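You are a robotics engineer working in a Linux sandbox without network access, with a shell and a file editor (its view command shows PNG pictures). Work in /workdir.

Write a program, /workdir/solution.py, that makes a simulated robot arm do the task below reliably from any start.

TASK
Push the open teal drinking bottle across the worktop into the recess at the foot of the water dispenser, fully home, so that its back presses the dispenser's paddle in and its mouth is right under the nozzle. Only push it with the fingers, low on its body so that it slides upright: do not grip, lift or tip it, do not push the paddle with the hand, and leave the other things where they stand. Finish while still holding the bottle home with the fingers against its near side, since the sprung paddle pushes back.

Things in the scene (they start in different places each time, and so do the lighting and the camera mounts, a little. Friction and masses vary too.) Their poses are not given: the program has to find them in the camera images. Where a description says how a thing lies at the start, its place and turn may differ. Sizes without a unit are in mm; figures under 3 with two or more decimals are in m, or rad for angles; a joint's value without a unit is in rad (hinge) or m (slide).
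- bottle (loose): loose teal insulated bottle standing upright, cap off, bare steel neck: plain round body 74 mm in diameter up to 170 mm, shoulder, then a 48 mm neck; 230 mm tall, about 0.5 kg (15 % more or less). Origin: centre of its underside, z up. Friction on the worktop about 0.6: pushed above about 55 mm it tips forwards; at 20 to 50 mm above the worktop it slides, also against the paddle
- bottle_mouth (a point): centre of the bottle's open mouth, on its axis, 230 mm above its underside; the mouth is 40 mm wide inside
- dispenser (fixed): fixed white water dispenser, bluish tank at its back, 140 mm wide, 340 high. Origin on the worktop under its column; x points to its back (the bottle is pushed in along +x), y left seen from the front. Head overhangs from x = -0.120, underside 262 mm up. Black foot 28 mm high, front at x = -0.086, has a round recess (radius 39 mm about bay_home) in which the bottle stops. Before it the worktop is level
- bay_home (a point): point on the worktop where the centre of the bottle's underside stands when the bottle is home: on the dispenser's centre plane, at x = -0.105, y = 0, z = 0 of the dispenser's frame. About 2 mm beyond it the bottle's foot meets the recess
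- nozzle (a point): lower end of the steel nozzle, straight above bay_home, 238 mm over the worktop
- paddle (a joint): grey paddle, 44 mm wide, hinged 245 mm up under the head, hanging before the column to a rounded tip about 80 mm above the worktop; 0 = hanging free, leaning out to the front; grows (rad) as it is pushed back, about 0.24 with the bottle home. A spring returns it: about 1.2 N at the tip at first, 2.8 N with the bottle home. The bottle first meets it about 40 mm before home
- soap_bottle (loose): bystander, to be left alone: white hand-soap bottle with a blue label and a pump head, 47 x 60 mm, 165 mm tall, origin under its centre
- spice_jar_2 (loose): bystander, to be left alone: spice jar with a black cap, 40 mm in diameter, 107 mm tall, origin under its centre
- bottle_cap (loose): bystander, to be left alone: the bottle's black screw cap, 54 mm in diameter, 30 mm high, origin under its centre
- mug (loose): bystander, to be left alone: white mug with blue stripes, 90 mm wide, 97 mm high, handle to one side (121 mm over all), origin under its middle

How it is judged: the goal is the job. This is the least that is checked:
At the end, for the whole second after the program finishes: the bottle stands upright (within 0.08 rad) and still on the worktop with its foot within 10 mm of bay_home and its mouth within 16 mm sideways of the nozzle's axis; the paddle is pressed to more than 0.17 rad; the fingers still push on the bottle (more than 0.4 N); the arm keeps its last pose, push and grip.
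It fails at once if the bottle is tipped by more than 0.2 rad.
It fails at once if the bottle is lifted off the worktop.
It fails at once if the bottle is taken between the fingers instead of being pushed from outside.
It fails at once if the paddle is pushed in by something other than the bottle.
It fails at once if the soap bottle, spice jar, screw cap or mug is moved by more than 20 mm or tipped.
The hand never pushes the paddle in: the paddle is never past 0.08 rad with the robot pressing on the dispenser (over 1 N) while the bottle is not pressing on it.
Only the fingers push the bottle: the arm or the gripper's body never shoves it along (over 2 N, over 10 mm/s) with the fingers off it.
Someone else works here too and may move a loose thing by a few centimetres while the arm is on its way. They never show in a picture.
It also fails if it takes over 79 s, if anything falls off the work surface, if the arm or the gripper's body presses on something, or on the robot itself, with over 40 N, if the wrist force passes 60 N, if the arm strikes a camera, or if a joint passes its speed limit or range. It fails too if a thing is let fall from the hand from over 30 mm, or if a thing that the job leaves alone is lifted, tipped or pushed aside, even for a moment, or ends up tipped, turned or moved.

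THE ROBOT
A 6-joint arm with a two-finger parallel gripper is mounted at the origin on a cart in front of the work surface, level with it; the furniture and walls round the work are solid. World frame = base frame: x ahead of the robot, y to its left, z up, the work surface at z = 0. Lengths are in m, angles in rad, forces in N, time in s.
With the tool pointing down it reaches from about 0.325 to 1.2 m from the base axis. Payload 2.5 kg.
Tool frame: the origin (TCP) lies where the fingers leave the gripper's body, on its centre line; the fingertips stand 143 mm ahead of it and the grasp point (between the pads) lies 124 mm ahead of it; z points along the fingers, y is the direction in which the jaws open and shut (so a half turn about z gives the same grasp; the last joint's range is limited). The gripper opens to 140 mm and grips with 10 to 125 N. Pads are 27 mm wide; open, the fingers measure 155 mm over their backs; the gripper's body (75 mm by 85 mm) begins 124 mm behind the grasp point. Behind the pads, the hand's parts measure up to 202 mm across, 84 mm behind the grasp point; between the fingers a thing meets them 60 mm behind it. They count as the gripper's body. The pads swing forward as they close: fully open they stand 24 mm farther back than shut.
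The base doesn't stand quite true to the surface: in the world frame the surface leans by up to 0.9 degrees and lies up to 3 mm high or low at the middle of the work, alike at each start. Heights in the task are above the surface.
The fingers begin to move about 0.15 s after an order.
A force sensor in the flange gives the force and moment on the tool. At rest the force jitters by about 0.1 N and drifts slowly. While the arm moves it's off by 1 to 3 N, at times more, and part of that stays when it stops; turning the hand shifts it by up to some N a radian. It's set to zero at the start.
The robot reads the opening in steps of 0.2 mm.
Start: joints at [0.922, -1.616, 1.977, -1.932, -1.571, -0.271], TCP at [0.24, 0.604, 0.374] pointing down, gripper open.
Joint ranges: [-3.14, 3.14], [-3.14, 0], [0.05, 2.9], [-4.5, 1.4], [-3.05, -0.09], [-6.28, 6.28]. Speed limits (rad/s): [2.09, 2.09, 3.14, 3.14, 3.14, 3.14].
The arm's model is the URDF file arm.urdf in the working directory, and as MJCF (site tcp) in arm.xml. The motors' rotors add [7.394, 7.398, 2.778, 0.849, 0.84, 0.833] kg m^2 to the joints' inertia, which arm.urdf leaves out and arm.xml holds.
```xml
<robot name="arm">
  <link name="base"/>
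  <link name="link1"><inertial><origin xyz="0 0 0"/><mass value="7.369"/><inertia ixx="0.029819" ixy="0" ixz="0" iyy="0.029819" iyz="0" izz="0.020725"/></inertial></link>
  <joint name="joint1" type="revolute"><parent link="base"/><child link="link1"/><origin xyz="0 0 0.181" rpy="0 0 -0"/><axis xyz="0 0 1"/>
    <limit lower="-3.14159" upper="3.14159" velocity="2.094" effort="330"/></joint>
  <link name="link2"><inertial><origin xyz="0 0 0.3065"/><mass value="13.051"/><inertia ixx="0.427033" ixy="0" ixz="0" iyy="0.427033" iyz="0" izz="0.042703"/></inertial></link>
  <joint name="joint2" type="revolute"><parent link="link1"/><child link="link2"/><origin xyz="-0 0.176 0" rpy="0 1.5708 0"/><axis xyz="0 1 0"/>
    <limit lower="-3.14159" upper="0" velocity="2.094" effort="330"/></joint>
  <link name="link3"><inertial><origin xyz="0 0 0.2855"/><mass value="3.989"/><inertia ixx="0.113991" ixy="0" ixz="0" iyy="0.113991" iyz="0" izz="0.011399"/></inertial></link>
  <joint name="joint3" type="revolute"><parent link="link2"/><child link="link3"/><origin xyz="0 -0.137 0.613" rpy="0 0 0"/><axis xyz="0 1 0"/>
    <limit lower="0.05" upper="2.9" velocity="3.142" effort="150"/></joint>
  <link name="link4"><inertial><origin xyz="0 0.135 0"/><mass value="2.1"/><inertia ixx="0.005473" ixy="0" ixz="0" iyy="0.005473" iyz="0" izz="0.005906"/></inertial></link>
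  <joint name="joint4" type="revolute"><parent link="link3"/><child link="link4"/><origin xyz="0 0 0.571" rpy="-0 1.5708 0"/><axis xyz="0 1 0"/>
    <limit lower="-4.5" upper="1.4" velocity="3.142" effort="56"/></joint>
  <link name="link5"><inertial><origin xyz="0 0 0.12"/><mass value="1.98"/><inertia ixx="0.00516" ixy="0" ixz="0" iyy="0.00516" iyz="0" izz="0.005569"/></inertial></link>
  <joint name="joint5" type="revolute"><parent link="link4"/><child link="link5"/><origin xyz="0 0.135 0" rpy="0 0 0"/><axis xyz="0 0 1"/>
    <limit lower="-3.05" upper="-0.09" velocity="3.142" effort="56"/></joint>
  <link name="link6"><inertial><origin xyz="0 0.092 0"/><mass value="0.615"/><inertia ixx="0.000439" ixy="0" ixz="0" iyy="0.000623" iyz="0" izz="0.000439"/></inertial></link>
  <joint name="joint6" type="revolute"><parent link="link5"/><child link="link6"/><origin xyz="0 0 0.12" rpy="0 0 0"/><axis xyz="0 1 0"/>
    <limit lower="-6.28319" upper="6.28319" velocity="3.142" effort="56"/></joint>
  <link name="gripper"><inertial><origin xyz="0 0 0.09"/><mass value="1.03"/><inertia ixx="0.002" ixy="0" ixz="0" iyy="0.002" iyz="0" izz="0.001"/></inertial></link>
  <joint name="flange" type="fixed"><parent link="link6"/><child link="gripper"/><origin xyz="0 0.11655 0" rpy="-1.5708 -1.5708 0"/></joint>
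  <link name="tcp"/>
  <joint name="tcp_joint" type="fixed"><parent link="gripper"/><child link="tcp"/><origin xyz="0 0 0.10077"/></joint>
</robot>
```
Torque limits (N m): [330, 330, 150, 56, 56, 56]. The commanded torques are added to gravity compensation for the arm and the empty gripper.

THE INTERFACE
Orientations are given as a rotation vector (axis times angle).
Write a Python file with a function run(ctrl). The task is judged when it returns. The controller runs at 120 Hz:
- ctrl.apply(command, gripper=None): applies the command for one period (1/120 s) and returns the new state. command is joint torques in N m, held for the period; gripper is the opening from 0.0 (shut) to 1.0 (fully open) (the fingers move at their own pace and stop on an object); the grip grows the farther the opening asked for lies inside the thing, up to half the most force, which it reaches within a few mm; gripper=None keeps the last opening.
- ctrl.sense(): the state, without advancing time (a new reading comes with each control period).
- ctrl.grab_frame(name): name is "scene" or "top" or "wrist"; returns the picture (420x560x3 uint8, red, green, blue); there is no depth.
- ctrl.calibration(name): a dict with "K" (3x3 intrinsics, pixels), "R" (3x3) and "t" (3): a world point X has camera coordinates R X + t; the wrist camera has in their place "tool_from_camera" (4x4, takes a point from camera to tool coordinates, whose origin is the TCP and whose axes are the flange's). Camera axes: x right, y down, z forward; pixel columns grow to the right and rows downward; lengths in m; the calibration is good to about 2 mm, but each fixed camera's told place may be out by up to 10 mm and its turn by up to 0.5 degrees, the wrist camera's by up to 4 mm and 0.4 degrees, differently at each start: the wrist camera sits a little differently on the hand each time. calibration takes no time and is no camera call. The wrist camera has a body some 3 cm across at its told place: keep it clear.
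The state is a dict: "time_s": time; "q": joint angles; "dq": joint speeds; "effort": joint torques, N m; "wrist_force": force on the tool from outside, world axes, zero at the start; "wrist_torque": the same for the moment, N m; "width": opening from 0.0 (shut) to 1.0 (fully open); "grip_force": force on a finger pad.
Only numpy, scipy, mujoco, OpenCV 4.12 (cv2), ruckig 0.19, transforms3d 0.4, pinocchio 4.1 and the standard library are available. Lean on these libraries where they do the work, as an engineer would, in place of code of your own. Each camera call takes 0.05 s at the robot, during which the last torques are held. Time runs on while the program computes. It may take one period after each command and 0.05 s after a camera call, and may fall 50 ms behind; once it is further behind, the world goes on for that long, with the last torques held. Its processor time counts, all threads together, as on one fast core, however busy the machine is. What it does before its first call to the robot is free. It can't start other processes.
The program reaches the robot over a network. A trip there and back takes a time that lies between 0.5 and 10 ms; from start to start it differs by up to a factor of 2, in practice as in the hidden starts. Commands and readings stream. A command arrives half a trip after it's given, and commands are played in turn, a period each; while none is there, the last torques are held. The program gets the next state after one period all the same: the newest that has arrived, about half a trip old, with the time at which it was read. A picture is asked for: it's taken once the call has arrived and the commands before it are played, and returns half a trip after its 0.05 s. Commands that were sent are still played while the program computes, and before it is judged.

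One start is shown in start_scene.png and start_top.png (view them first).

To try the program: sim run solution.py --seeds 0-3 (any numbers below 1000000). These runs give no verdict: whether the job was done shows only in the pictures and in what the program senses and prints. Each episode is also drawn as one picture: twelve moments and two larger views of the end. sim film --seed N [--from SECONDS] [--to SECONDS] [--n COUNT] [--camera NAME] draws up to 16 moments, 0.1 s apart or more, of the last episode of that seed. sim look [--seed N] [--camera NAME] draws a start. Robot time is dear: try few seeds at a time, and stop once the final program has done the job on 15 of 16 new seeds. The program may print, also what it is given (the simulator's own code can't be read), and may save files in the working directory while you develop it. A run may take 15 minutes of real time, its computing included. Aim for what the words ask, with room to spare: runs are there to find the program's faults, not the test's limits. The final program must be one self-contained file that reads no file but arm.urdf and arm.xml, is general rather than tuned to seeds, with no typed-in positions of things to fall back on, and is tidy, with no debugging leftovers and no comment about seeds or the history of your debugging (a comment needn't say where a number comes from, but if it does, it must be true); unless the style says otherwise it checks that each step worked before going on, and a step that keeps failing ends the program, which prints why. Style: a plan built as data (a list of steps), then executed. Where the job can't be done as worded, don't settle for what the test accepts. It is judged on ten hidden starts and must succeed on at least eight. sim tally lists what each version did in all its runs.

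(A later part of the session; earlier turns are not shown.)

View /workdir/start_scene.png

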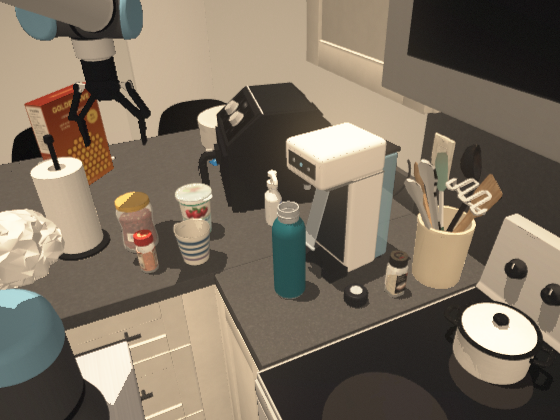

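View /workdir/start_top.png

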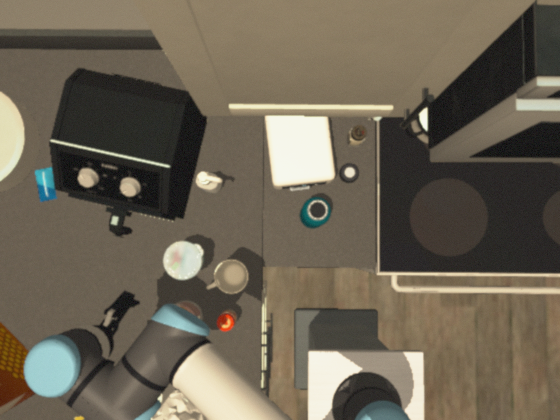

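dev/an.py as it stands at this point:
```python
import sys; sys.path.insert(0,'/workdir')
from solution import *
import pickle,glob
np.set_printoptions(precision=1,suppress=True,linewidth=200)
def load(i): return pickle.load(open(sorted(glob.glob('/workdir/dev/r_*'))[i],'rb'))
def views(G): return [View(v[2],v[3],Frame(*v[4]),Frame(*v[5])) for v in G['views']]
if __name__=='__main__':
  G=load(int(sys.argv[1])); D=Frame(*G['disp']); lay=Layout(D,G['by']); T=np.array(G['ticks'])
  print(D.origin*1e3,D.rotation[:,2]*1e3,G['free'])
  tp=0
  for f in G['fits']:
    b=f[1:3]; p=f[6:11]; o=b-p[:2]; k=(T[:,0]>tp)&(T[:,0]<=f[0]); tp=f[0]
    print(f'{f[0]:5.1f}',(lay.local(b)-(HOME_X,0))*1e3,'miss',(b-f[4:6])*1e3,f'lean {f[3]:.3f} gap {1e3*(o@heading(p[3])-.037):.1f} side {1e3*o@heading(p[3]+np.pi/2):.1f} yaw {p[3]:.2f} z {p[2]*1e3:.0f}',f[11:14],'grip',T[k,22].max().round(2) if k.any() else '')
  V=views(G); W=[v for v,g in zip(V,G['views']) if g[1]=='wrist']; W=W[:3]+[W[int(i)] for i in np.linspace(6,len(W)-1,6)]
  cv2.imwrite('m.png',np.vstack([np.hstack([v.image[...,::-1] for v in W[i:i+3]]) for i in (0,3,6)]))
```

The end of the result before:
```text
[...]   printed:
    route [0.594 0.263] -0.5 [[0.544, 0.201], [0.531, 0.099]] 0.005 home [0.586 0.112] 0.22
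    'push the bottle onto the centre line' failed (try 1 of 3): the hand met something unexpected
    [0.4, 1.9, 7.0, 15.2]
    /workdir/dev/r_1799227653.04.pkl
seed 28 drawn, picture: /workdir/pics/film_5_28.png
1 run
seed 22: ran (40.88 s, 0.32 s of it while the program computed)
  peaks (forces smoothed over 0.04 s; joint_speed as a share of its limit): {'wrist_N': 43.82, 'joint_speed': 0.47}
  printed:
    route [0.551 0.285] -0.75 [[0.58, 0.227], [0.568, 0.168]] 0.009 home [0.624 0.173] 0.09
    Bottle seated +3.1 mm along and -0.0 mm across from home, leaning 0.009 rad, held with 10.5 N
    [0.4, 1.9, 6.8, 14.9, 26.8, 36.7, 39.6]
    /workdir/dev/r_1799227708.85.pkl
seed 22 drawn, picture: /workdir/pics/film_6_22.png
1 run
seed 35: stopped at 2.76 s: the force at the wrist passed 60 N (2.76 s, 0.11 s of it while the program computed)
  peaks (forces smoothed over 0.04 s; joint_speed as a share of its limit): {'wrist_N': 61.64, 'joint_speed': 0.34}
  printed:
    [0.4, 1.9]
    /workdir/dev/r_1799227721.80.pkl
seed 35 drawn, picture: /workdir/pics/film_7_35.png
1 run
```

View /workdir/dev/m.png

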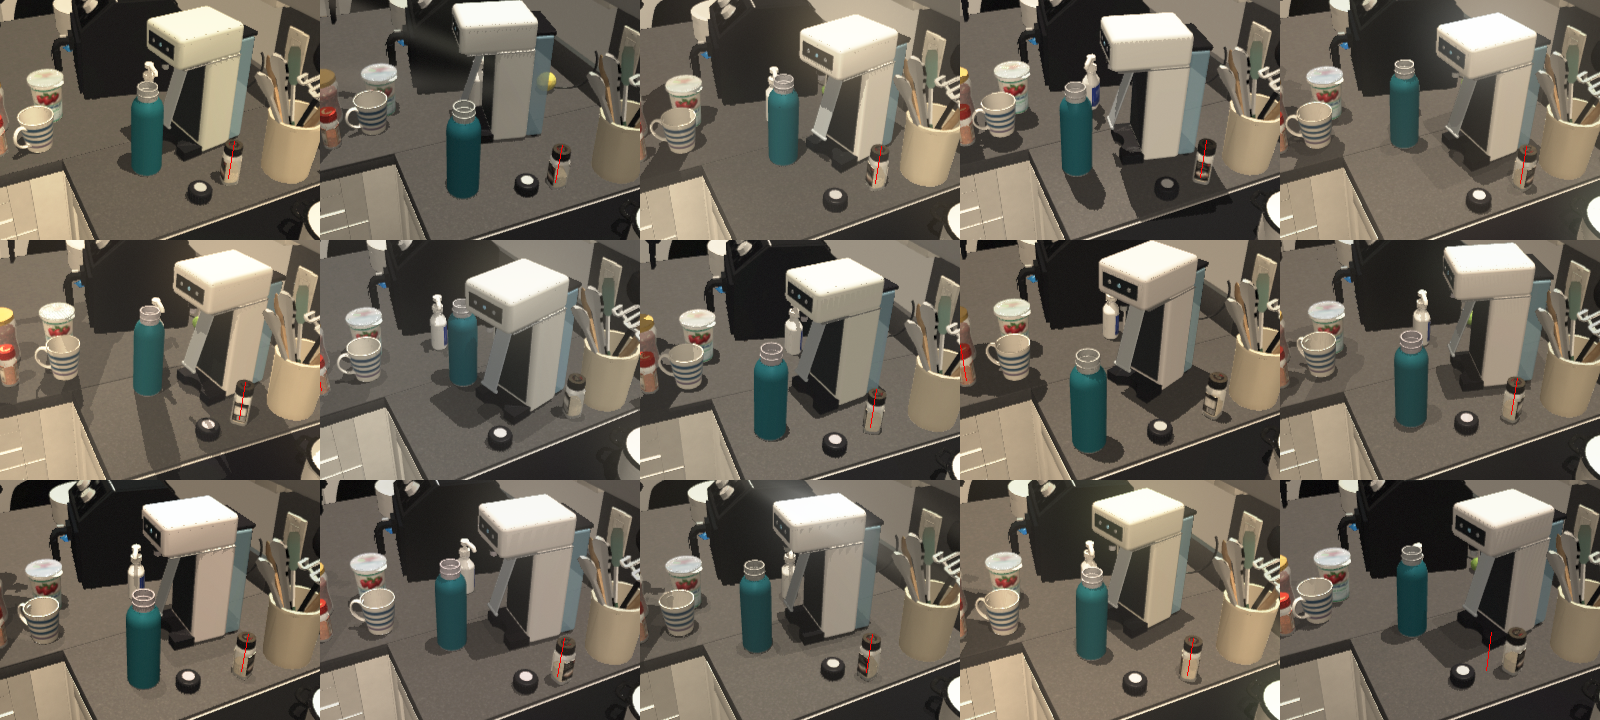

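```bash
cd /workdir/dev; cat > an2.py <<'E'
from an import *
m=mujoco.MjModel.from_xml_path('../arm.xml'); d=mujoco.MjData(m)
def fk(q):
    d.qpos[:]=q; mujoco.mj_kinematics(m,d); return Frame(d.site_xmat[0].reshape(3,3).copy(),d.site_xpos[0].copy())
if __name__=='__main__':
 for i in sys.argv[1:]:
  G=load(int(i)); T=np.array(G['ticks']); F=T[:,19:22]; k=np.linalg.norm(F,axis=1).argmax(); print('--',i)
  for j in range(max(k-36,0),min(k+24,len(T)),3):
    t=fk(T[j,7:13]); print(f'{T[j,0]:.2f}',t.to_parent(TIP)*1e3,f'{t.yaw:.2f}',F[j],(T[j,1:7]-T[j,7:13])*1e3,T[j,22].round(1))
  if 'disp' in G:
    D=Frame(*G['disp']); t=fk(T[k,7:13]); print('tcp local',D.to_local(t.origin)*1e3,'cam',D.to_local(t.to_parent([.065,.024,-.081]))*1e3,G['by']*1e3)
E
python an2.py -3 -2 -1; cd ..; sim film --seed 35 --from 1.8 --to 2.8 --n 6; sim film --seed 28 --from 22 --to 24.5 --n 6 --camera top
```

View /workdir/pics/film_5_28.png

View /workdir/pics/film_7_35.png

```text
-- -3
2.87 [332.7 486.5 359.2] 0.70 [ 18.4   3.3 -33.5] [-0.2 -0.8  0.8 -0.2  0.3  0.4] 0.0
2.89 [335.5 478.8 357.3] 0.68 [ -7.   -0.8 -53.4] [-0.3 -1.1 -0.4 -0.8  0.2  0.4] 0.0
2.92 [339.  471.7 358.4] 0.65 [-21.   -2.7  46.7] [-0.6  0.2  0.7 -0.3  0.2  0.4] 0.0
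2.94 [342.8 464.4 358.6] 0.62 [ 7.9  1.4 43.4] [-0.5  0.1  1.6  0.2  0.3  0.4] 0.0
2.97 [345.9 456.5 355.9] 0.59 [ 13.4   2.  -60.2] [-0.3 -1.2  0.2 -0.5  0.2  0.4] 0.0
2.99 [348.8 448.7 354.8] 0.56 [-15.4  -1.  -32.7] [-0.5 -0.9 -0.5 -0.8  0.1  0.4] 0.0
3.02 [352.6 441.5 356.2] 0.53 [-16.9  -0.6  67.6] [-0.7  0.3  1.1 -0.   0.1  0.4] 0.0
3.04 [356.4 434.  355.6] 0.50 [12.8  1.7 22.6] [-0.5 -0.3  1.4  0.1  0.   0.4] 0.0
3.07 [359.2 425.9 352.8] 0.48 [  7.5  -1.1 -72.2] [-0.3 -1.4 -0.3 -0.7 -0.   0.4] 0.0
3.09 [362.4 418.3 352.5] 0.45 [-20.3  -1.9 -12.6] [-0.6 -0.7 -0.4 -0.7 -0.1  0.4] 0.0
3.12 [366.3 411.2 353.9] 0.42 [-10.   -0.6  74. ] [-0.7  0.3  1.3  0.2 -0.1  0.4] 0.0
3.14 [369.8 403.6 352.6] 0.39 [15.7 -0.4 -1. ] [-0.4 -0.5  1.   0.1 -0.1  0.4] 0.0
3.17 [372.5 395.8 349.9] 0.36 [  2.1  -1.1 -77.9] [-0.3 -1.3 -0.8 -0.8 -0.2  0.4] 0.0
3.19 [375.7 388.6 350.1] 0.34 [-19.6  -0.2   7.2] [-0.5 -0.4 -0.4 -0.5 -0.3  0.4] 0.0
3.22 [379.6 381.7 351.5] 0.31 [-3.9  1.1 76.2] [-0.6  0.4  1.2  0.3 -0.3  0.4] 0.0
3.24 [382.7 374.4 349.8] 0.28 [ 14.7  -1.6 -15.4] [-0.2 -0.6  0.6  0.  -0.3  0.4] 0.0
3.27 [385.2 367.  347.3] 0.25 [ -1.4  -2.  -75.4] [-0.2 -1.1 -1.1 -0.8 -0.3  0.4] 0.0
3.29 [388.3 360.4 347.9] 0.23 [-18.6  -0.7  19.6] [-0.4 -0.1 -0.4 -0.4 -0.4  0.4] 0.0
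3.32 [392.  354.  349.1] 0.20 [-0.7 -0.9 73.9] [-0.4  0.4  1.1  0.4 -0.4  0.4] 0.0
3.34 [394.7 347.3 347.2] 0.18 [ 12.3  -1.9 -22.8] [-0.1 -0.6  0.2 -0.  -0.4  0.4] 0.0
tcp local [-307.3  314.2  480.8] cam [-269.8  294.7  578.6] [[396.2 496.9  48.  110. ]
 [366.2 391.9  48.  110. ]
 [564.2  19.9  28.   30. ]
 [600.2 451.9  32.  165. ]
 [366.2 394.9  48.  110. ]
 [396.2 496.9  48.  110. ]
 [564.2  19.9  28.   30. ]
 [594.2 433.9  32.  165. ]
 [240.5 393.9  28.  110. ]
 [240.5 393.9  28.  110. ]]
-- -2
2.84 [335.5 504.2 361. ] 0.77 [14.8  3.9 -8.9] [-0.2 -0.4  0.9 -0.1  0.3  0.3] 0.0
2.87 [338.9 497.  359.2] 0.74 [  0.4   4.1 -47.9] [-0.2 -1.  -0.1 -0.6  0.3  0.3] 0.0
2.89 [342.7 490.1 359.4] 0.72 [-15.9   0.4  21.3] [-0.5 -0.2  0.3 -0.4  0.2  0.3] 0.0
2.92 [346.9 483.2 359.8] 0.69 [ 2.9  2.1 43.6] [-0.5  0.1  1.3  0.1  0.2  0.3] 0.0
2.94 [350.8 475.8 358. ] 0.66 [ 14.6   3.9 -33.8] [-0.3 -0.9  0.6 -0.3  0.2  0.3] 0.0
2.97 [354.3 468.3 356.6] 0.64 [ -9.5   1.9 -36.3] [-0.4 -1.  -0.3 -0.7  0.2  0.3] 0.0
2.99 [358.5 461.2 357.4] 0.61 [-14.4   0.1  43.7] [-0.6  0.   0.7 -0.2  0.1  0.3] 0.0
3.02 [362.9 453.9 357.2] 0.58 [ 9.7  3.  27.5] [-0.5 -0.1  1.3  0.1  0.1  0.3] 0.0
3.04 [366.6 446.2 355. ] 0.55 [ 10.8   2.4 -53.7] [-0.3 -1.1  0.1 -0.5  0.1  0.4] 0.0
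3.07 [370.3 438.6 354.2] 0.52 [-13.9   1.5 -19. ] [-0.5 -0.7 -0.3 -0.6  0.   0.4] 0.0
3.09 [374.7 431.5 355.2] 0.50 [-9.2  0.3 55.4] [-0.7  0.2  0.9  0.1 -0.   0.4] 0.0
3.12 [379.  424.1 354.4] 0.47 [12.5  2.2  7.8] [-0.5 -0.4  1.   0.1  0.   0.4] 0.0
3.14 [382.5 416.3 352. ] 0.44 [  4.    1.2 -61.3] [-0.3 -1.2 -0.4 -0.6 -0.   0.4] 0.0
3.17 [386.4 409.  351.9] 0.41 [-15.6   3.3  -0.6] [-0.6 -0.5 -0.3 -0.5 -0.1  0.4] 0.0
3.19 [390.8 402.  352.8] 0.38 [-3.1  4.2 59.6] [-0.6  0.2  1.   0.1 -0.2  0.4] 0.0
3.22 [394.8 394.6 351.5] 0.36 [13.7  3.5 -9.3] [-0.4 -0.6  0.6 -0.1 -0.1  0.4] 0.0
3.24 [398.2 387.1 349.3] 0.33 [  0.2   3.9 -61.2] [-0.3 -1.1 -0.7 -0.7 -0.2  0.3] 0.0
3.27 [402.  380.2 349.7] 0.30 [-13.    3.8  14.1] [-0.5 -0.2 -0.3 -0.4 -0.2  0.4] 0.0
3.29 [406.3 373.6 350.5] 0.28 [ 2.1  4.8 56.4] [-0.5  0.3  1.   0.2 -0.2  0.4] 0.0
3.32 [409.9 366.5 348.9] 0.25 [ 15.2   1.5 -23.2] [-0.2 -0.5  0.3 -0.1 -0.3  0.4] 0.0
tcp local [-374.9  241.6  485.4] cam [-331.5  231.1  582.2] [[340.2 376.7  48.  110. ]
 [403.2 499.7  48.  110. ]
 [610.2   4.7  28.   30. ]
 [613.2 406.7  32.  165. ]
 [340.2 376.7  48.  110. ]
 [400.2 499.7  48.  110. ]
 [607.2   4.7  28.   30. ]
 [616.2 406.7  32.  165. ]
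 [723.6  28.1  28.  110. ]
 [723.6  28.1  28.  110. ]]
-- -1
2.39 [283.8 593.4 367.5] 1.11 [ -7.3  -0.5 -18.5] [ 0.2 -0.1 -0.7 -0.2 -0.  -0.1] 0.0
2.42 [285.4 590.2 368.4] 1.09 [-9.5 -3.6 41.9] [-0.   0.7  0.2  0.2  0.  -0.1] 0.0
2.44 [287.3 586.6 368. ] 1.08 [13.6  5.6  3.8] [ 0.1  0.2  0.5  0.3  0.1 -0.1] 0.0
2.47 [288.7 582.3 366.4] 1.07 [  3.7   5.6 -48.8] [ 0.2 -0.6 -0.5 -0.2  0.2 -0. ] 0.0
2.49 [290.3 578.1 366.7] 1.05 [-18.   -4.3  18.7] [-0.1  0.2 -0.2 -0.2  0.2 -0. ] 0.0
2.52 [292.6 574.  367.6] 1.03 [ 1.9  0.8 48.8] [-0.1  0.8  0.9  0.2  0.2  0. ] 0.0
2.54 [294.7 569.  366. ] 1.01 [ 18.6   8.6 -40. ] [ 0.2 -0.5  0.3 -0.1  0.3  0. ] 0.0
2.57 [296.3 563.7 364.7] 1.00 [-11.3   0.4 -39.6] [-0.  -0.6 -0.6 -0.5  0.2  0.1] 0.0
2.59 [298.7 558.8 366.1] 0.98 [-18.3  -5.1  59.9] [-0.3  0.8  0.6 -0.   0.3  0.2] 0.0
2.62 [301.5 553.5 365.8] 0.96 [16.   4.6 19.4] [-0.1  0.3  1.3  0.2  0.3  0.2] 0.0
2.64 [303.6 547.3 363.3] 0.93 [  8.9   7.4 -73.3] [ 0.1 -1.1 -0.2 -0.5  0.3  0.2] 0.0
2.67 [305.7 541.3 363.3] 0.91 [-28.   -4.1   4.5] [-0.3 -0.2 -0.2 -0.6  0.3  0.2] 0.0
2.69 [308.8 535.7 364.8] 0.89 [-8.4 -2.8 77.8] [-0.4  0.9  1.5  0.2  0.3  0.2] 0.0
2.72 [311.7 529.2 363. ] 0.86 [ 24.2   6.4 -31.5] [ 0.  -0.6  1.  -0.   0.3  0.3] 0.0
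2.74 [313.8 522.1 360.7] 0.84 [ -7.6   1.6 -73.8] [-0.1 -1.3 -0.7 -0.8  0.3  0.3] 0.0
picture: /workdir/pics/part_0_35.png
picture: /workdir/pics/part_1_28.png
```

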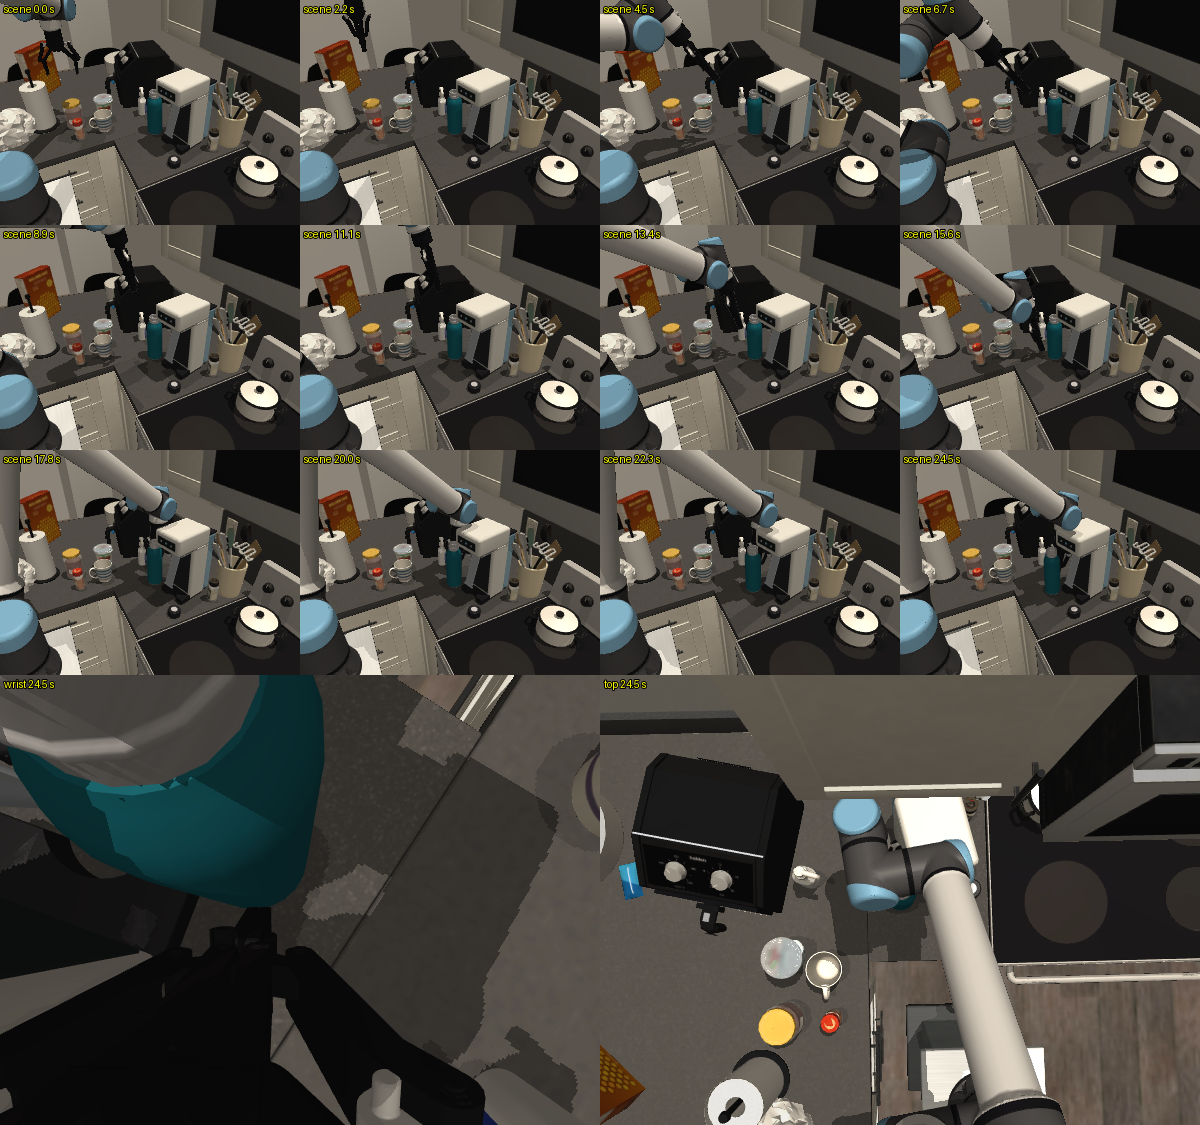

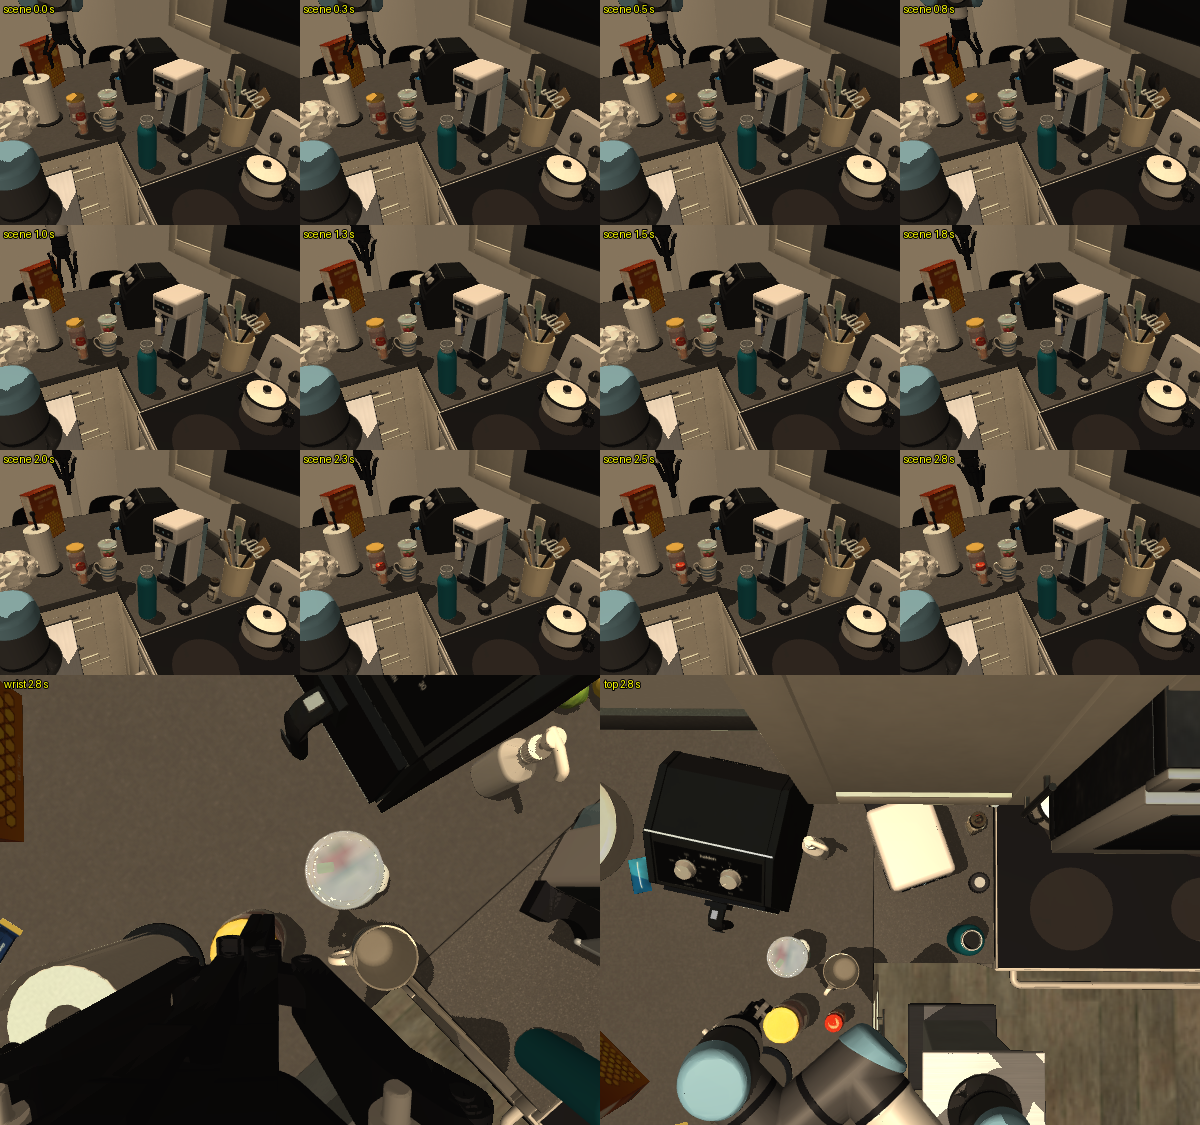

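```bash
cd /workdir/dev; cat > pl.py <<'E'
from an import *
def plot(T,rows,fn='m.png',W=1800,H=130):
    im=np.full((H*len(rows),W,3),255,np.uint8); x=(T-T[0])/(T[-1]-T[0])*(W-1)
    for r,(n,Y) in enumerate(rows):
        Y=Y.reshape(len(T),-1); s=np.abs(Y).max()+1e-9
        for y,c in zip(Y.T,[(0,0,255),(0,160,0),(255,0,0),(0,0,0),(200,0,200),(0,180,180)]): cv2.polylines(im,[np.c_[x,H*(r+.5)-y/s*H*.45].astype(np.int32)],False,c)
        cv2.putText(im,f'{n} {s:.3g}',(5,H*r+15),0,.5,(0,0,0))
    return im
if __name__=='__main__':
  ims=[]
  for i in sys.argv[2:]:
    T=np.array(load(int(i))['ticks']); T=T[T[:,0]<float(sys.argv[1])]
    print(np.unique(np.round(np.diff(T[:,0])*120,1),return_counts=True))
    ims.append(plot(T[:,0],[('err mrad',(T[:,1:7]-T[:,7:13])*1e3),('F',T[:,19:22]),('dq',T[:,13:19])]))
  cv2.imwrite('m.png',np.vstack(ims))
E
python pl.py 9 0 1 2 3; python -c "
from an import *
np.set_printoptions(precision=3)
T=np.array(load(1)['ticks']); k=np.searchsorted(T[:,0],3.05)
for t in T[k:k+26]: print(t[0].round(4),((t[1:7]-t[7:13])*1e3)[1:4],t[14:17],t[19:22])
T=np.array(load(1)['ticks'])
from an2 import fk
G=load(1);D=Frame(*G['disp']);np.set_printoptions(precision=1)
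for t in T[-150::6]:
  f=fk(t[7:13]);print(t[0].round(2),D.to_local(f.to_parent(TIP))*1e3,round(f.yaw,2),t[19:22],D.to_local(f.origin)*1e3)
print(Layout(D,G['by']).hand_clearance(G['views'][-1][-1][None]),G['views'][-1][-1]*1e3)
"
```

View /workdir/dev/m.png

```text
(array([ 1.,  7.,  8., 18., 29.]), array([995,   4,   1,   1,   1]))
(array([ 1.,  8.,  9., 20., 25.]), array([982,   3,   3,   1,   1]))
(array([ 1.,  8.,  9., 22., 25.]), array([979,   2,   4,   1,   1]))
(array([ 1.,  9., 21.]), array([299,   1,   1]))
3.05 [0.301 1.142 0.009] [-0.476  0.359 -0.535] [-14.535  -1.301  71.842]
3.0583 [-0.751 -0.452 -0.787] [-0.707  0.049 -0.683] [-20.131  -2.146 -17.85 ]
3.0667 [-1.396 -0.307 -0.712] [-0.472  0.595 -0.426] [  7.527  -1.127 -72.163]
3.075 [-0.374  1.289  0.115] [-0.223  0.925 -0.259] [14.171 -0.266 13.926]
3.0833 [0.339 1.212 0.117] [-0.428  0.386 -0.509] [-12.152  -1.364  72.943]
3.0917 [-0.651 -0.437 -0.707] [-0.677  0.022 -0.686] [-20.328  -1.877 -12.603]
3.1 [-1.377 -0.457 -0.739] [-0.474  0.537 -0.442] [  4.568  -1.014 -77.428]
3.1083 [-0.433  1.164  0.107] [-0.209  0.916 -0.251] [14.519  0.033  4.865]
3.1167 [0.346 1.267 0.177] [-0.383  0.408 -0.483] [-10.005  -0.616  74.033]
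3.125 [-0.554 -0.417 -0.664] [-0.642 -0.007 -0.682] [-21.095  -2.777  -4.957]
3.1333 [-1.39  -0.59  -0.772] [-0.465  0.477 -0.453] [  2.705  -1.552 -77.216]
3.1417 [-0.527  1.042  0.072] [-0.191  0.9   -0.238] [15.744 -0.377 -1.035]
3.15 [0.346 1.285 0.243] [-0.341  0.425 -0.457] [-6.198 -0.229 74.567]
3.1583 [-0.473 -0.4   -0.599] [-0.609 -0.025 -0.679] [-19.155  -0.869   1.352]
3.1667 [-1.35  -0.758 -0.773] [-0.455  0.423 -0.466] [  2.078  -1.102 -77.923]
3.175 [-0.564  0.868  0.084] [-0.17   0.882 -0.235] [16.685  0.11  -6.161]
3.1833 [0.333 1.245 0.332] [-0.296  0.439 -0.434] [-4.296  0.315 75.262]
3.1917 [-0.4   -0.424 -0.505] [-0.567 -0.044 -0.671] [-19.604  -0.185   7.213]
3.2 [-1.313 -0.899 -0.777] [-0.436  0.37  -0.472] [  0.321  -0.795 -77.189]
3.2083 [-0.609  0.72   0.047] [-0.153  0.857 -0.222] [ 16.255   0.238 -11.336]
3.2167 [0.356 1.229 0.346] [-0.261  0.446 -0.406] [-3.938  1.062 76.154]
3.225 [-0.285 -0.393 -0.49 ] [-0.529 -0.063 -0.659] [-19.824  -0.589  12.089]
3.2333 [-1.23  -0.993 -0.817] [-0.419  0.322 -0.474] [ -2.761  -2.266 -76.866]
3.2417 [-0.574  0.604  0.014] [-0.134  0.827 -0.216] [ 14.739  -1.606 -15.4  ]
3.25 [0.406 1.23  0.359] [-0.219  0.446 -0.385] [-2.46  -0.536 75.302]
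3.2583 [-0.185 -0.376 -0.442] [-0.487 -0.08  -0.647] [-17.822  -0.649  16.447]
23.16 [-81.3 120.7  35.9] -2.42 [0.7 3.9 0.7] [-36.4 143.8 170.4]
23.21 [-81.4 120.7  35.9] -2.43 [-0.3  5.   0.9] [-36.4 143.7 170.4]
23.26 [-81.3 120.6  36. ] -2.43 [0.1 5.  0.2] [-36.4 143.4 170.5]
23.31 [-81.5 120.4  36. ] -2.43 [0.1 4.9 0.8] [-36.5 143.1 170.5]
23.36 [-81.8 120.   36. ] -2.44 [ 0.1  4.9 -0.9] [-36.6 142.4 170.5]
23.41 [-82.2 119.4  36. ] -2.45 [0.2 5.5 1. ] [-36.8 141.4 170.5]
23.46 [-82.7 118.7  36. ] -2.46 [-0.5  4.9 -0.4] [-37.1 140.3 170.4]
23.51 [-83.3 117.9  36. ] -2.47 [0.2 5.2 2.2] [-37.4 139.1 170.5]
23.56 [-83.9 117.1  36. ] -2.48 [-1.2  4.9 -0.3] [-37.8 137.7 170.4]
23.61 [-84.6 116.2  36. ] -2.49 [0.2 5.  2.1] [-38.2 136.2 170.5]
23.66 [-85.3 115.2  35.9] -2.51 [-0.9  5.2 -0.6] [-38.6 134.7 170.4]
23.71 [-85.9 114.3  36. ] -2.52 [0.3 4.3 1.5] [-39.  133.1 170.4]
23.76 [-86.7 113.3  36. ] -2.53 [0.2 7.1 0. ] [-39.4 131.5 170.4]
23.81 [-86.9 114.3  36. ] -2.54 [-0.7 21.3  0.7] [-39.5 131.4 170.5]
23.86 [-87.5 115.3  35.9] -2.55 [-3.6 21.4  3.6] [-39.9 131.5 170.5]
23.91 [-87.9 115.6  35.8] -2.56 [-5.6 22.7 -0.7] [-40.3 131.6 170.3]
23.96 [-88.2 115.5  35.7] -2.56 [-6.3 24.4  2.2] [-40.5 131.5 170.2]
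24.01 [-88.4 115.3  35.7] -2.55 [-4.2 26.9  5.4] [-40.6 131.5 170.2]
24.06 [-88.5 115.1  35.7] -2.55 [-7.3 28.8  1.4] [-40.7 131.4 170.2]
24.11 [-88.5 115.1  35.7] -2.55 [-9.9 30.8  0.5] [-40.6 131.4 170.2]
24.16 [-88.5 115.   35.7] -2.55 [-7.3 34.   6.1] [-40.7 131.3 170.1]
24.21 [-88.5 115.   35.7] -2.55 [-8.1 36.2  5.6] [-40.7 131.3 170.1]
24.26 [-88.5 115.   35.7] -2.55 [-14.   37.1  -3.2] [-40.6 131.3 170.2]
24.38 [-88.6 115.   35.6] -2.55 [-7.8 40.6  4. ] [-40.7 131.3 170. ]
24.42 [-88.6 114.9  35.5] -2.55 [-11.3  42.    1.7] [-40.7 131.2 170. ]
-0.0052700338144650825 [  577.6   224.4    37.4 -2556.7   263. ]
```

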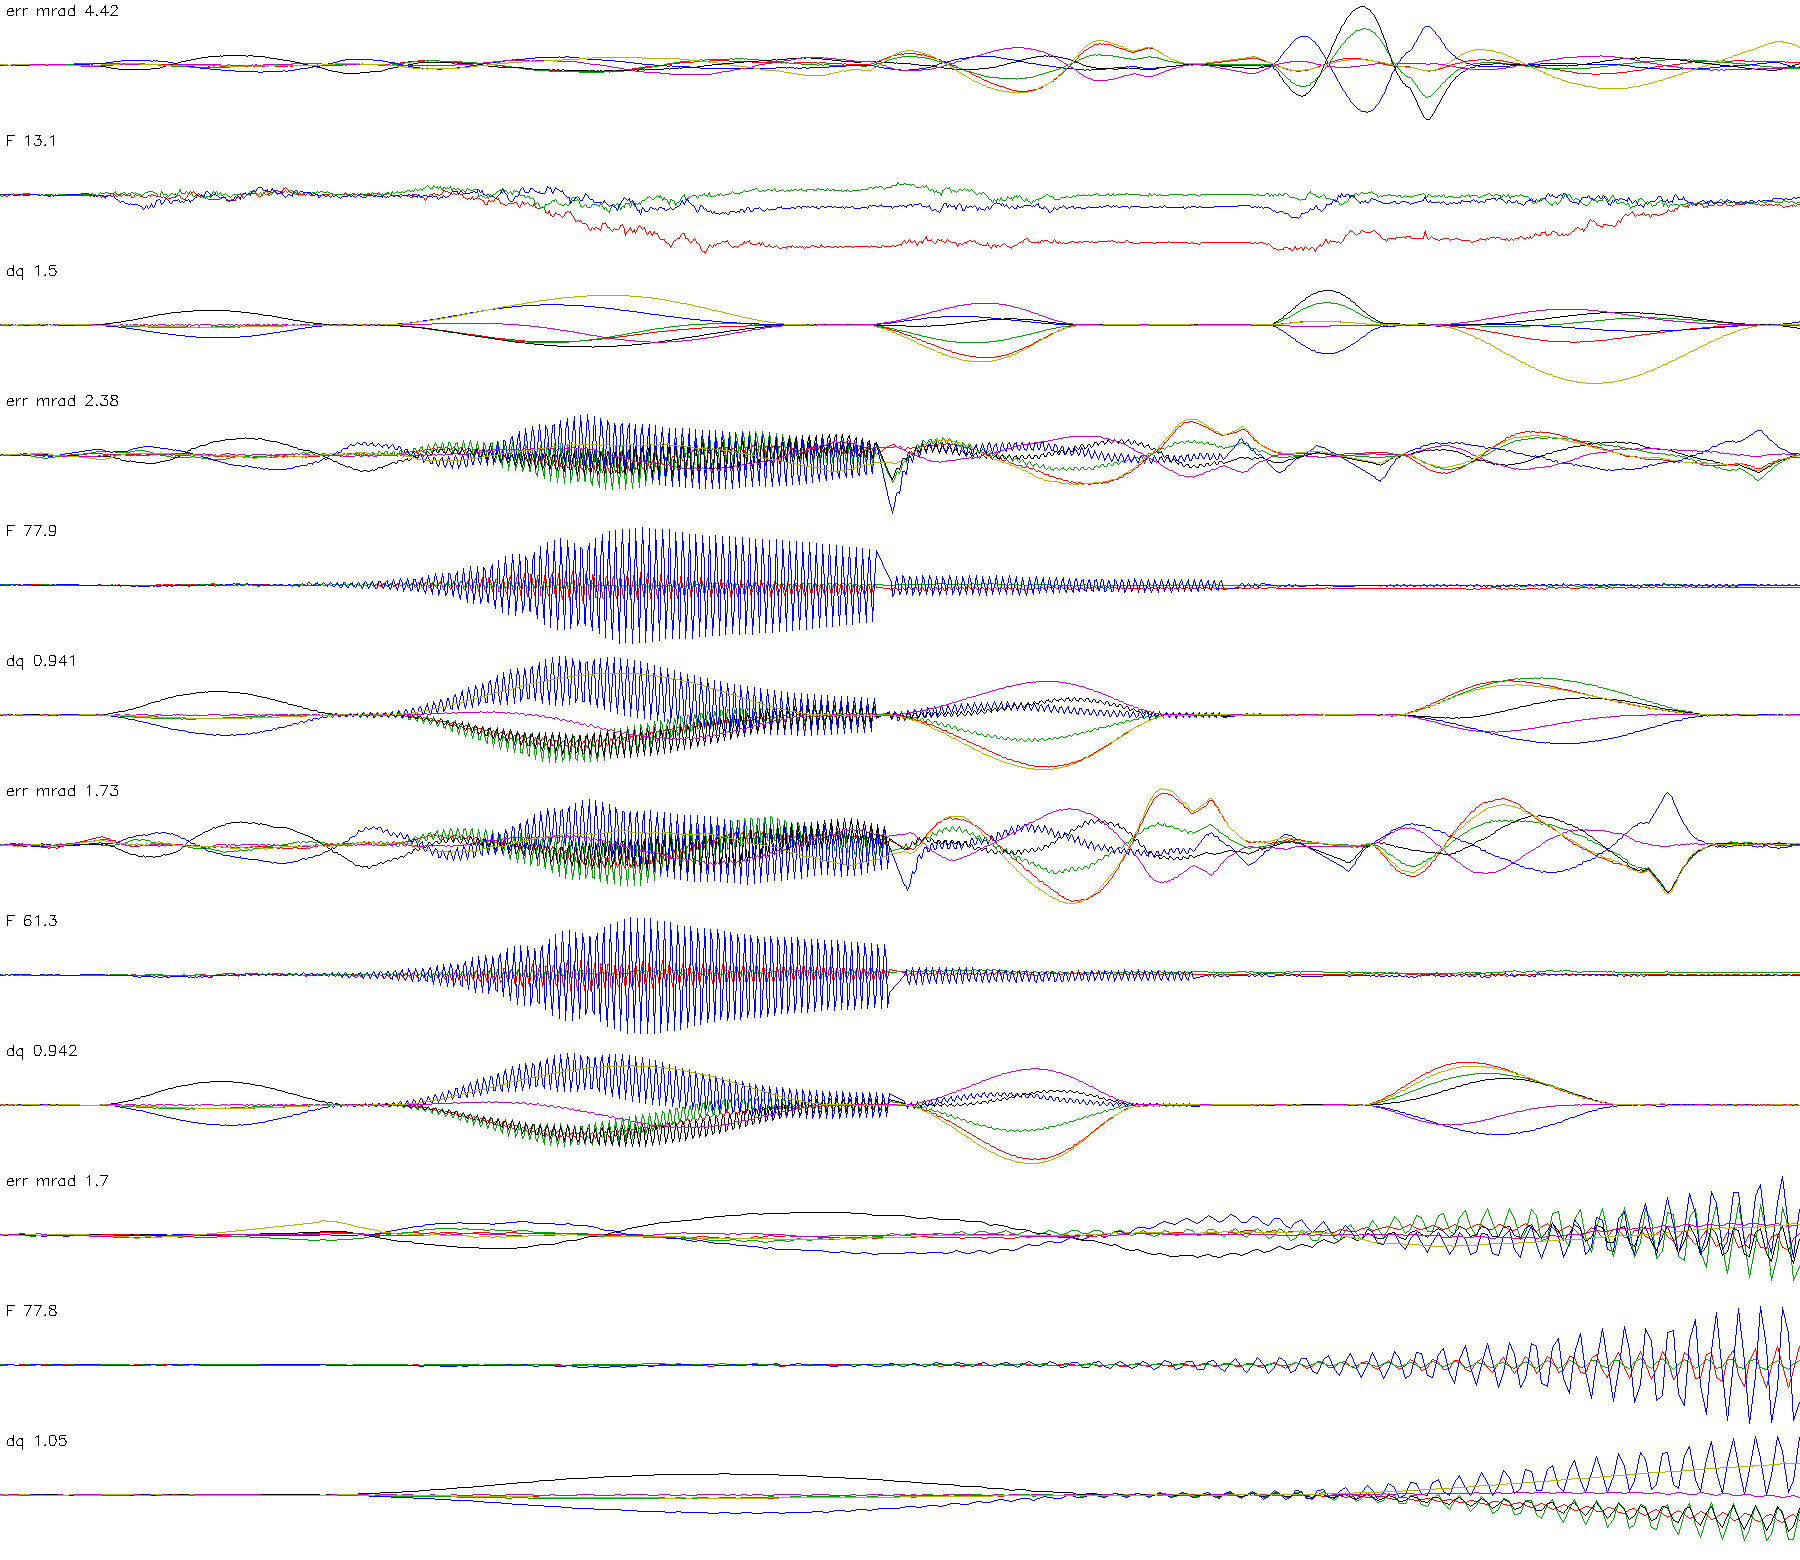

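```bash
cd /workdir/dev; python an.py 1 | tail -14; python an.py 2 | tail -32; cat > sv.py <<'E'
import numpy as np, scipy.linalg as sl
DT=1/120
# rigid + one flexible mode (collocated), n ticks of delay
def poles(w,z,al,ki,n,f=29,g=1.4,sig=15,kc=0):
    wm=2*np.pi*f
    A=np.zeros((5,5));A[0,1]=1;A[1,0]=-kc;A[2,3]=1;A[3,2]=-wm**2;A[3,3]=-2*sig;A[1,4]=1;A[3,4]=g
    P=sl.expm(A*DT); N=4+3+n+1
    def step(x):
        x=x.copy(); q,v=x[0]+x[2],x[1]+x[3]; vh,I,a=x[4:7]
        vh=vh+a*DT; vh+=al*(v-vh); a=-w*w*q-2*z*w*vh; I+=-ki*DT*w*w*q
        buf=np.r_[a+I,x[7:-1]]; return np.r_[(P@np.r_[x[:4],buf[n]])[:4],vh,I,a,buf]
    M=np.array([step(e) for e in np.eye(N)]).T; ev=np.linalg.eigvals(M); ev=ev[abs(ev)>1e-6]; s=np.log(ev.astype(complex))/DT
    hi=s[abs(s.imag)>80]; lo=s[(abs(s.imag)<=80)&(abs(s.imag)>1)]
    return round(hi.real.max(),1), (round((-lo.real/abs(lo)).min(),2) if len(lo) else 1)
for p in [(20,.85,1,4),(20,.85,.25,3),(20,.85,.15,3),(18,.85,.25,3),(18,1,.2,3),(16,.9,.25,3)]:
    print(p,[poles(*p,n) for n in (0,1,2,3)],'f20',poles(*p,2,f=20),'f40',poles(*p,1,f=40))
E
python sv.py | sed 's/np.float64//g'
```

```text
[688.4 135.    2.4] [  -6.4    3.2 1000. ] None
  0.4 [ 43.2 159.7] miss [3.2 7.2] lean 0.001 gap -224.0 side -448.8 yaw 1.19 z 230 [-0.1 -0.   0. ] grip 0.0
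  8.8 [ 43.2 145.7] miss [  3.2 -13.6] lean 0.002 gap 38.2 side -13.6 yaw 0.00 z 371 [-3.3 -0.8 -0.1] grip 0.0
 12.1 [ 42.  144.9] miss [-1.  -1.1] lean 0.001 gap 17.6 side -1.4 yaw -0.50 z 261 [-3.8  0.6 -1.6] grip 0.0
 13.1 [ 42.  145.1] miss [-0.1  0.2] lean 0.003 gap 17.8 side 0.1 yaw -0.50 z 181 [-3.5  0.4  0. ] grip 0.0
 14.2 [ 41.8 145.2] miss [-0.2  0.1] lean 0.005 gap 17.7 side -0.0 yaw -0.50 z 101 [-3.9  0.8  0. ] grip 0.0
 15.2 [ 41.7 145.3] miss [-0.1  0.1] lean 0.006 gap 17.9 side 0.0 yaw -0.50 z 37 [-3.6  0.4  0.3] grip 0.0
 18.6 [ 39.7 145.2] miss [-1.8 -0.5] lean 0.005 gap 6.6 side -1.1 yaw -2.26 z 37 [0.4 3.9 2.5] grip 0.0
 19.7 [ 26.1 133.7] miss [-0.6 -2. ] lean 0.006 gap 1.9 side 0.8 yaw -2.26 z 37 [-2.6  4.2  2.1] grip 2.55
 20.7 [ 15.1 121.4] miss [ 1.6 -2.8] lean 0.005 gap 1.1 side 3.0 yaw -2.26 z 37 [1.5 3.3 2.5] grip 2.17
 21.8 [  3.6 110.2] miss [ 1.2 -2.8] lean 0.007 gap 1.2 side 2.8 yaw -2.32 z 37 [0.4 4.  2.4] grip 2.02
 23.0 [ -8.8 100.8] miss [ 0.7 -2.7] lean 0.008 gap 1.3 side 2.5 yaw -2.42 z 37 [-0.5  4.  -0.3] grip 1.31
 24.3 [-16.5  95.2] miss [-6.2 -7.1] lean 0.008 gap 0.1 side 3.8 yaw -2.56 z 37 [-10.4  36.9   2.1] grip 0.95
[728.7 182.    1.9] [  -4.9    6.6 1000. ] [ 0.5  3.2 -0.5]
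  0.4 [-70.8 124.5] miss [3.  5.4] lean 0.003 gap -230.1 side -397.3 yaw 1.19 z 230 [-0.2 -0.1  0. ] grip 0.0
  8.3 [-61.7 119.4] miss [ 9.5 -4.3] lean 0.004 gap 44.5 side -4.3 yaw 0.00 z 370 [ 0.1  2.7 -0.3] grip 0.0
 11.8 [-63.  118.4] miss [-1.3 -1.1] lean 0.003 gap 17.8 side -1.7 yaw -0.75 z 260 [ 2.4  3.4 -0.1] grip 0.0
 12.9 [-63.1 118.5] miss [-0.1  0.1] lean 0.002 gap 17.9 side 0.0 yaw -0.75 z 180 [1.9 3.6 0.2] grip 0.0
 13.9 [-63.3 118.7] miss [-0.2  0.1] lean 0.002 gap 17.8 side -0.0 yaw -0.75 z 100 [ 1.4  4.2 -0.2] grip 0.0
 14.9 [-63.2 118.7] miss [0.1 0. ] lean 0.004 gap 18.0 side 0.1 yaw -0.75 z 36 [ 1.5  3.6 -0.2] grip 0.0
 16.1 [-63.9 118.3] miss [-0.7 -0.5] lean 0.003 gap 5.1 side -0.8 yaw -1.10 z 36 [ 2.2  3.3 -0.4] grip 0.0
 17.1 [-58.8 105. ] miss [ 0.3 -1.1] lean 0.003 gap 1.1 side -0.2 yaw -1.10 z 36 [ 1.7  5.  -0.5] grip 1.54
 18.0 [-53.9  91.9] miss [ 0.1 -1.3] lean 0.003 gap 1.2 side -0.5 yaw -1.08 z 36 [ 2.   4.9 -0.7] grip 0.68
 18.9 [-48.9  79.2] miss [ 0.1 -1.4] lean 0.004 gap 1.3 side -0.6 yaw -1.07 z 36 [ 2.1  4.8 -1.1] grip 0.64
 19.8 [-44.   66.8] miss [ 0.1 -1.7] lean 0.004 gap 1.5 side -0.8 yaw -1.04 z 36 [ 1.7  5.  -1.4] grip 0.64
 20.7 [-39.3  55.7] miss [ 0.6 -1.8] lean 0.005 gap 1.9 side -0.4 yaw -1.04 z 37 [ 2.   4.9 -1.1] grip 0.64
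 22.8 [-40.6  55.2] miss [-1.3 -0.6] lean 0.004 gap 5.9 side -1.1 yaw -1.77 z 37 [ 3.5  2.8 -0.5] grip 0.53
 23.9 [-45.7  39.8] miss [-0.8 -1.5] lean 0.004 gap 1.6 side -0.4 yaw -1.77 z 37 [ 4.   4.1 -0.7] grip 1.42
 24.9 [-50.5  25.2] miss [-1.3 -1.5] lean 0.003 gap 1.7 side -1.0 yaw -1.73 z 37 [ 4.1  4.4 -0.8] grip 0.65
 25.9 [-54.9  11.2] miss [-1.5 -1.5] lean 0.003 gap 1.7 side -1.3 yaw -1.70 z 37 [ 4.   4.3 -1.2] grip 0.62
 26.8 [-58.3  -1.3] miss [-0.8 -1.6] lean 0.004 gap 1.7 side -0.6 yaw -1.70 z 37 [ 4.   4.2 -1.1] grip 0.6
 30.5 [-56.5   1.3] miss [1.5 2.7] lean 0.009 gap 6.8 side 2.6 yaw 0.09 z 37 [ 0.5  3.2 -0.4] grip 0.53
 31.9 [-46.8   2.2] miss [1.6 1.5] lean 0.009 gap 1.7 side 1.4 yaw 0.04 z 37 [-1.   2.4 -0.2] grip 1.1
 33.0 [-37.2   2.6] miss [1.4 1.2] lean 0.009 gap 1.4 side 1.2 yaw 0.00 z 37 [-2.8  2.3  1.2] grip 1.53
 33.9 [-27.5   2.4] miss [1.8 0.8] lean 0.010 gap 1.7 side 0.8 yaw -0.01 z 37 [-3.   2.6  0.7] grip 1.68
 34.8 [-17.8   1.6] miss [1.7 0.2] lean 0.010 gap 1.7 side 0.2 yaw -0.01 z 37 [-3.3  2.8  0.8] grip 1.92
 35.8 [-8.3  0.5] miss [ 1.6 -0.4] lean 0.009 gap 1.6 side -0.5 yaw 0.02 z 37 [-3.8  2.6  0.8] grip 2.13
 36.6 [-3.5 -0.6] miss [ 1.6 -0.9] lean 0.008 gap 1.5 side -1.0 yaw 0.07 z 37 [-4.1  2.9  0.6] grip 2.25
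 39.2 [ 3.1 -0. ] miss [6.5 1.1] lean 0.009 gap -1.4 side -1.0 yaw 0.07 z 40 [-9.8  3.2  0.4] grip 5.19
(20, 0.85, 1, 4) [((-43.5), (0.99)), ((5.8), (0.91)), ((-0.2), (0.44)), ((-13.6), (0.16))] f20 ((6.6), (0.42)) f40 ((3.1), (0.98))
(20, 0.85, 0.25, 3) [((-15.5), (0.64)), ((-8.5), (0.67)), ((-12.7), (0.4)), ((-25.1), (0.19))] f20 ((-6.1), (0.39)) f40 ((-11.2), (0.68))
(20, 0.85, 0.15, 3) [((-14.7), (0.38)), ((-10.4), (0.41)), ((-14.2), (0.45)), ((-22.4), (0.28))] f20 ((-8.6), (0.45)) f40 ((-12.7), (0.41))
(18, 0.85, 0.25, 3) [((-15.5), (0.61)), ((-9.2), (0.65)), ((-13.0), (0.46)), ((-23.8), (0.25))] f20 ((-7.0), (0.45)) f40 ((-11.6), (0.65))
(18, 1, 0.2, 3) [((-15.4), (0.43)), ((-9.5), (0.45)), ((-13.2), (0.48)), ((-23.5), (0.32))] f20 ((-7.3), (0.48)) f40 ((-11.8), (0.45))
(16, 0.9, 0.25, 3) [((-15.5), (0.55)), ((-9.7), (0.58)), ((-13.2), (0.52)), ((-22.8), (0.32))] f20 ((-7.6), (0.51)) f40 ((-11.8), (0.58))
```

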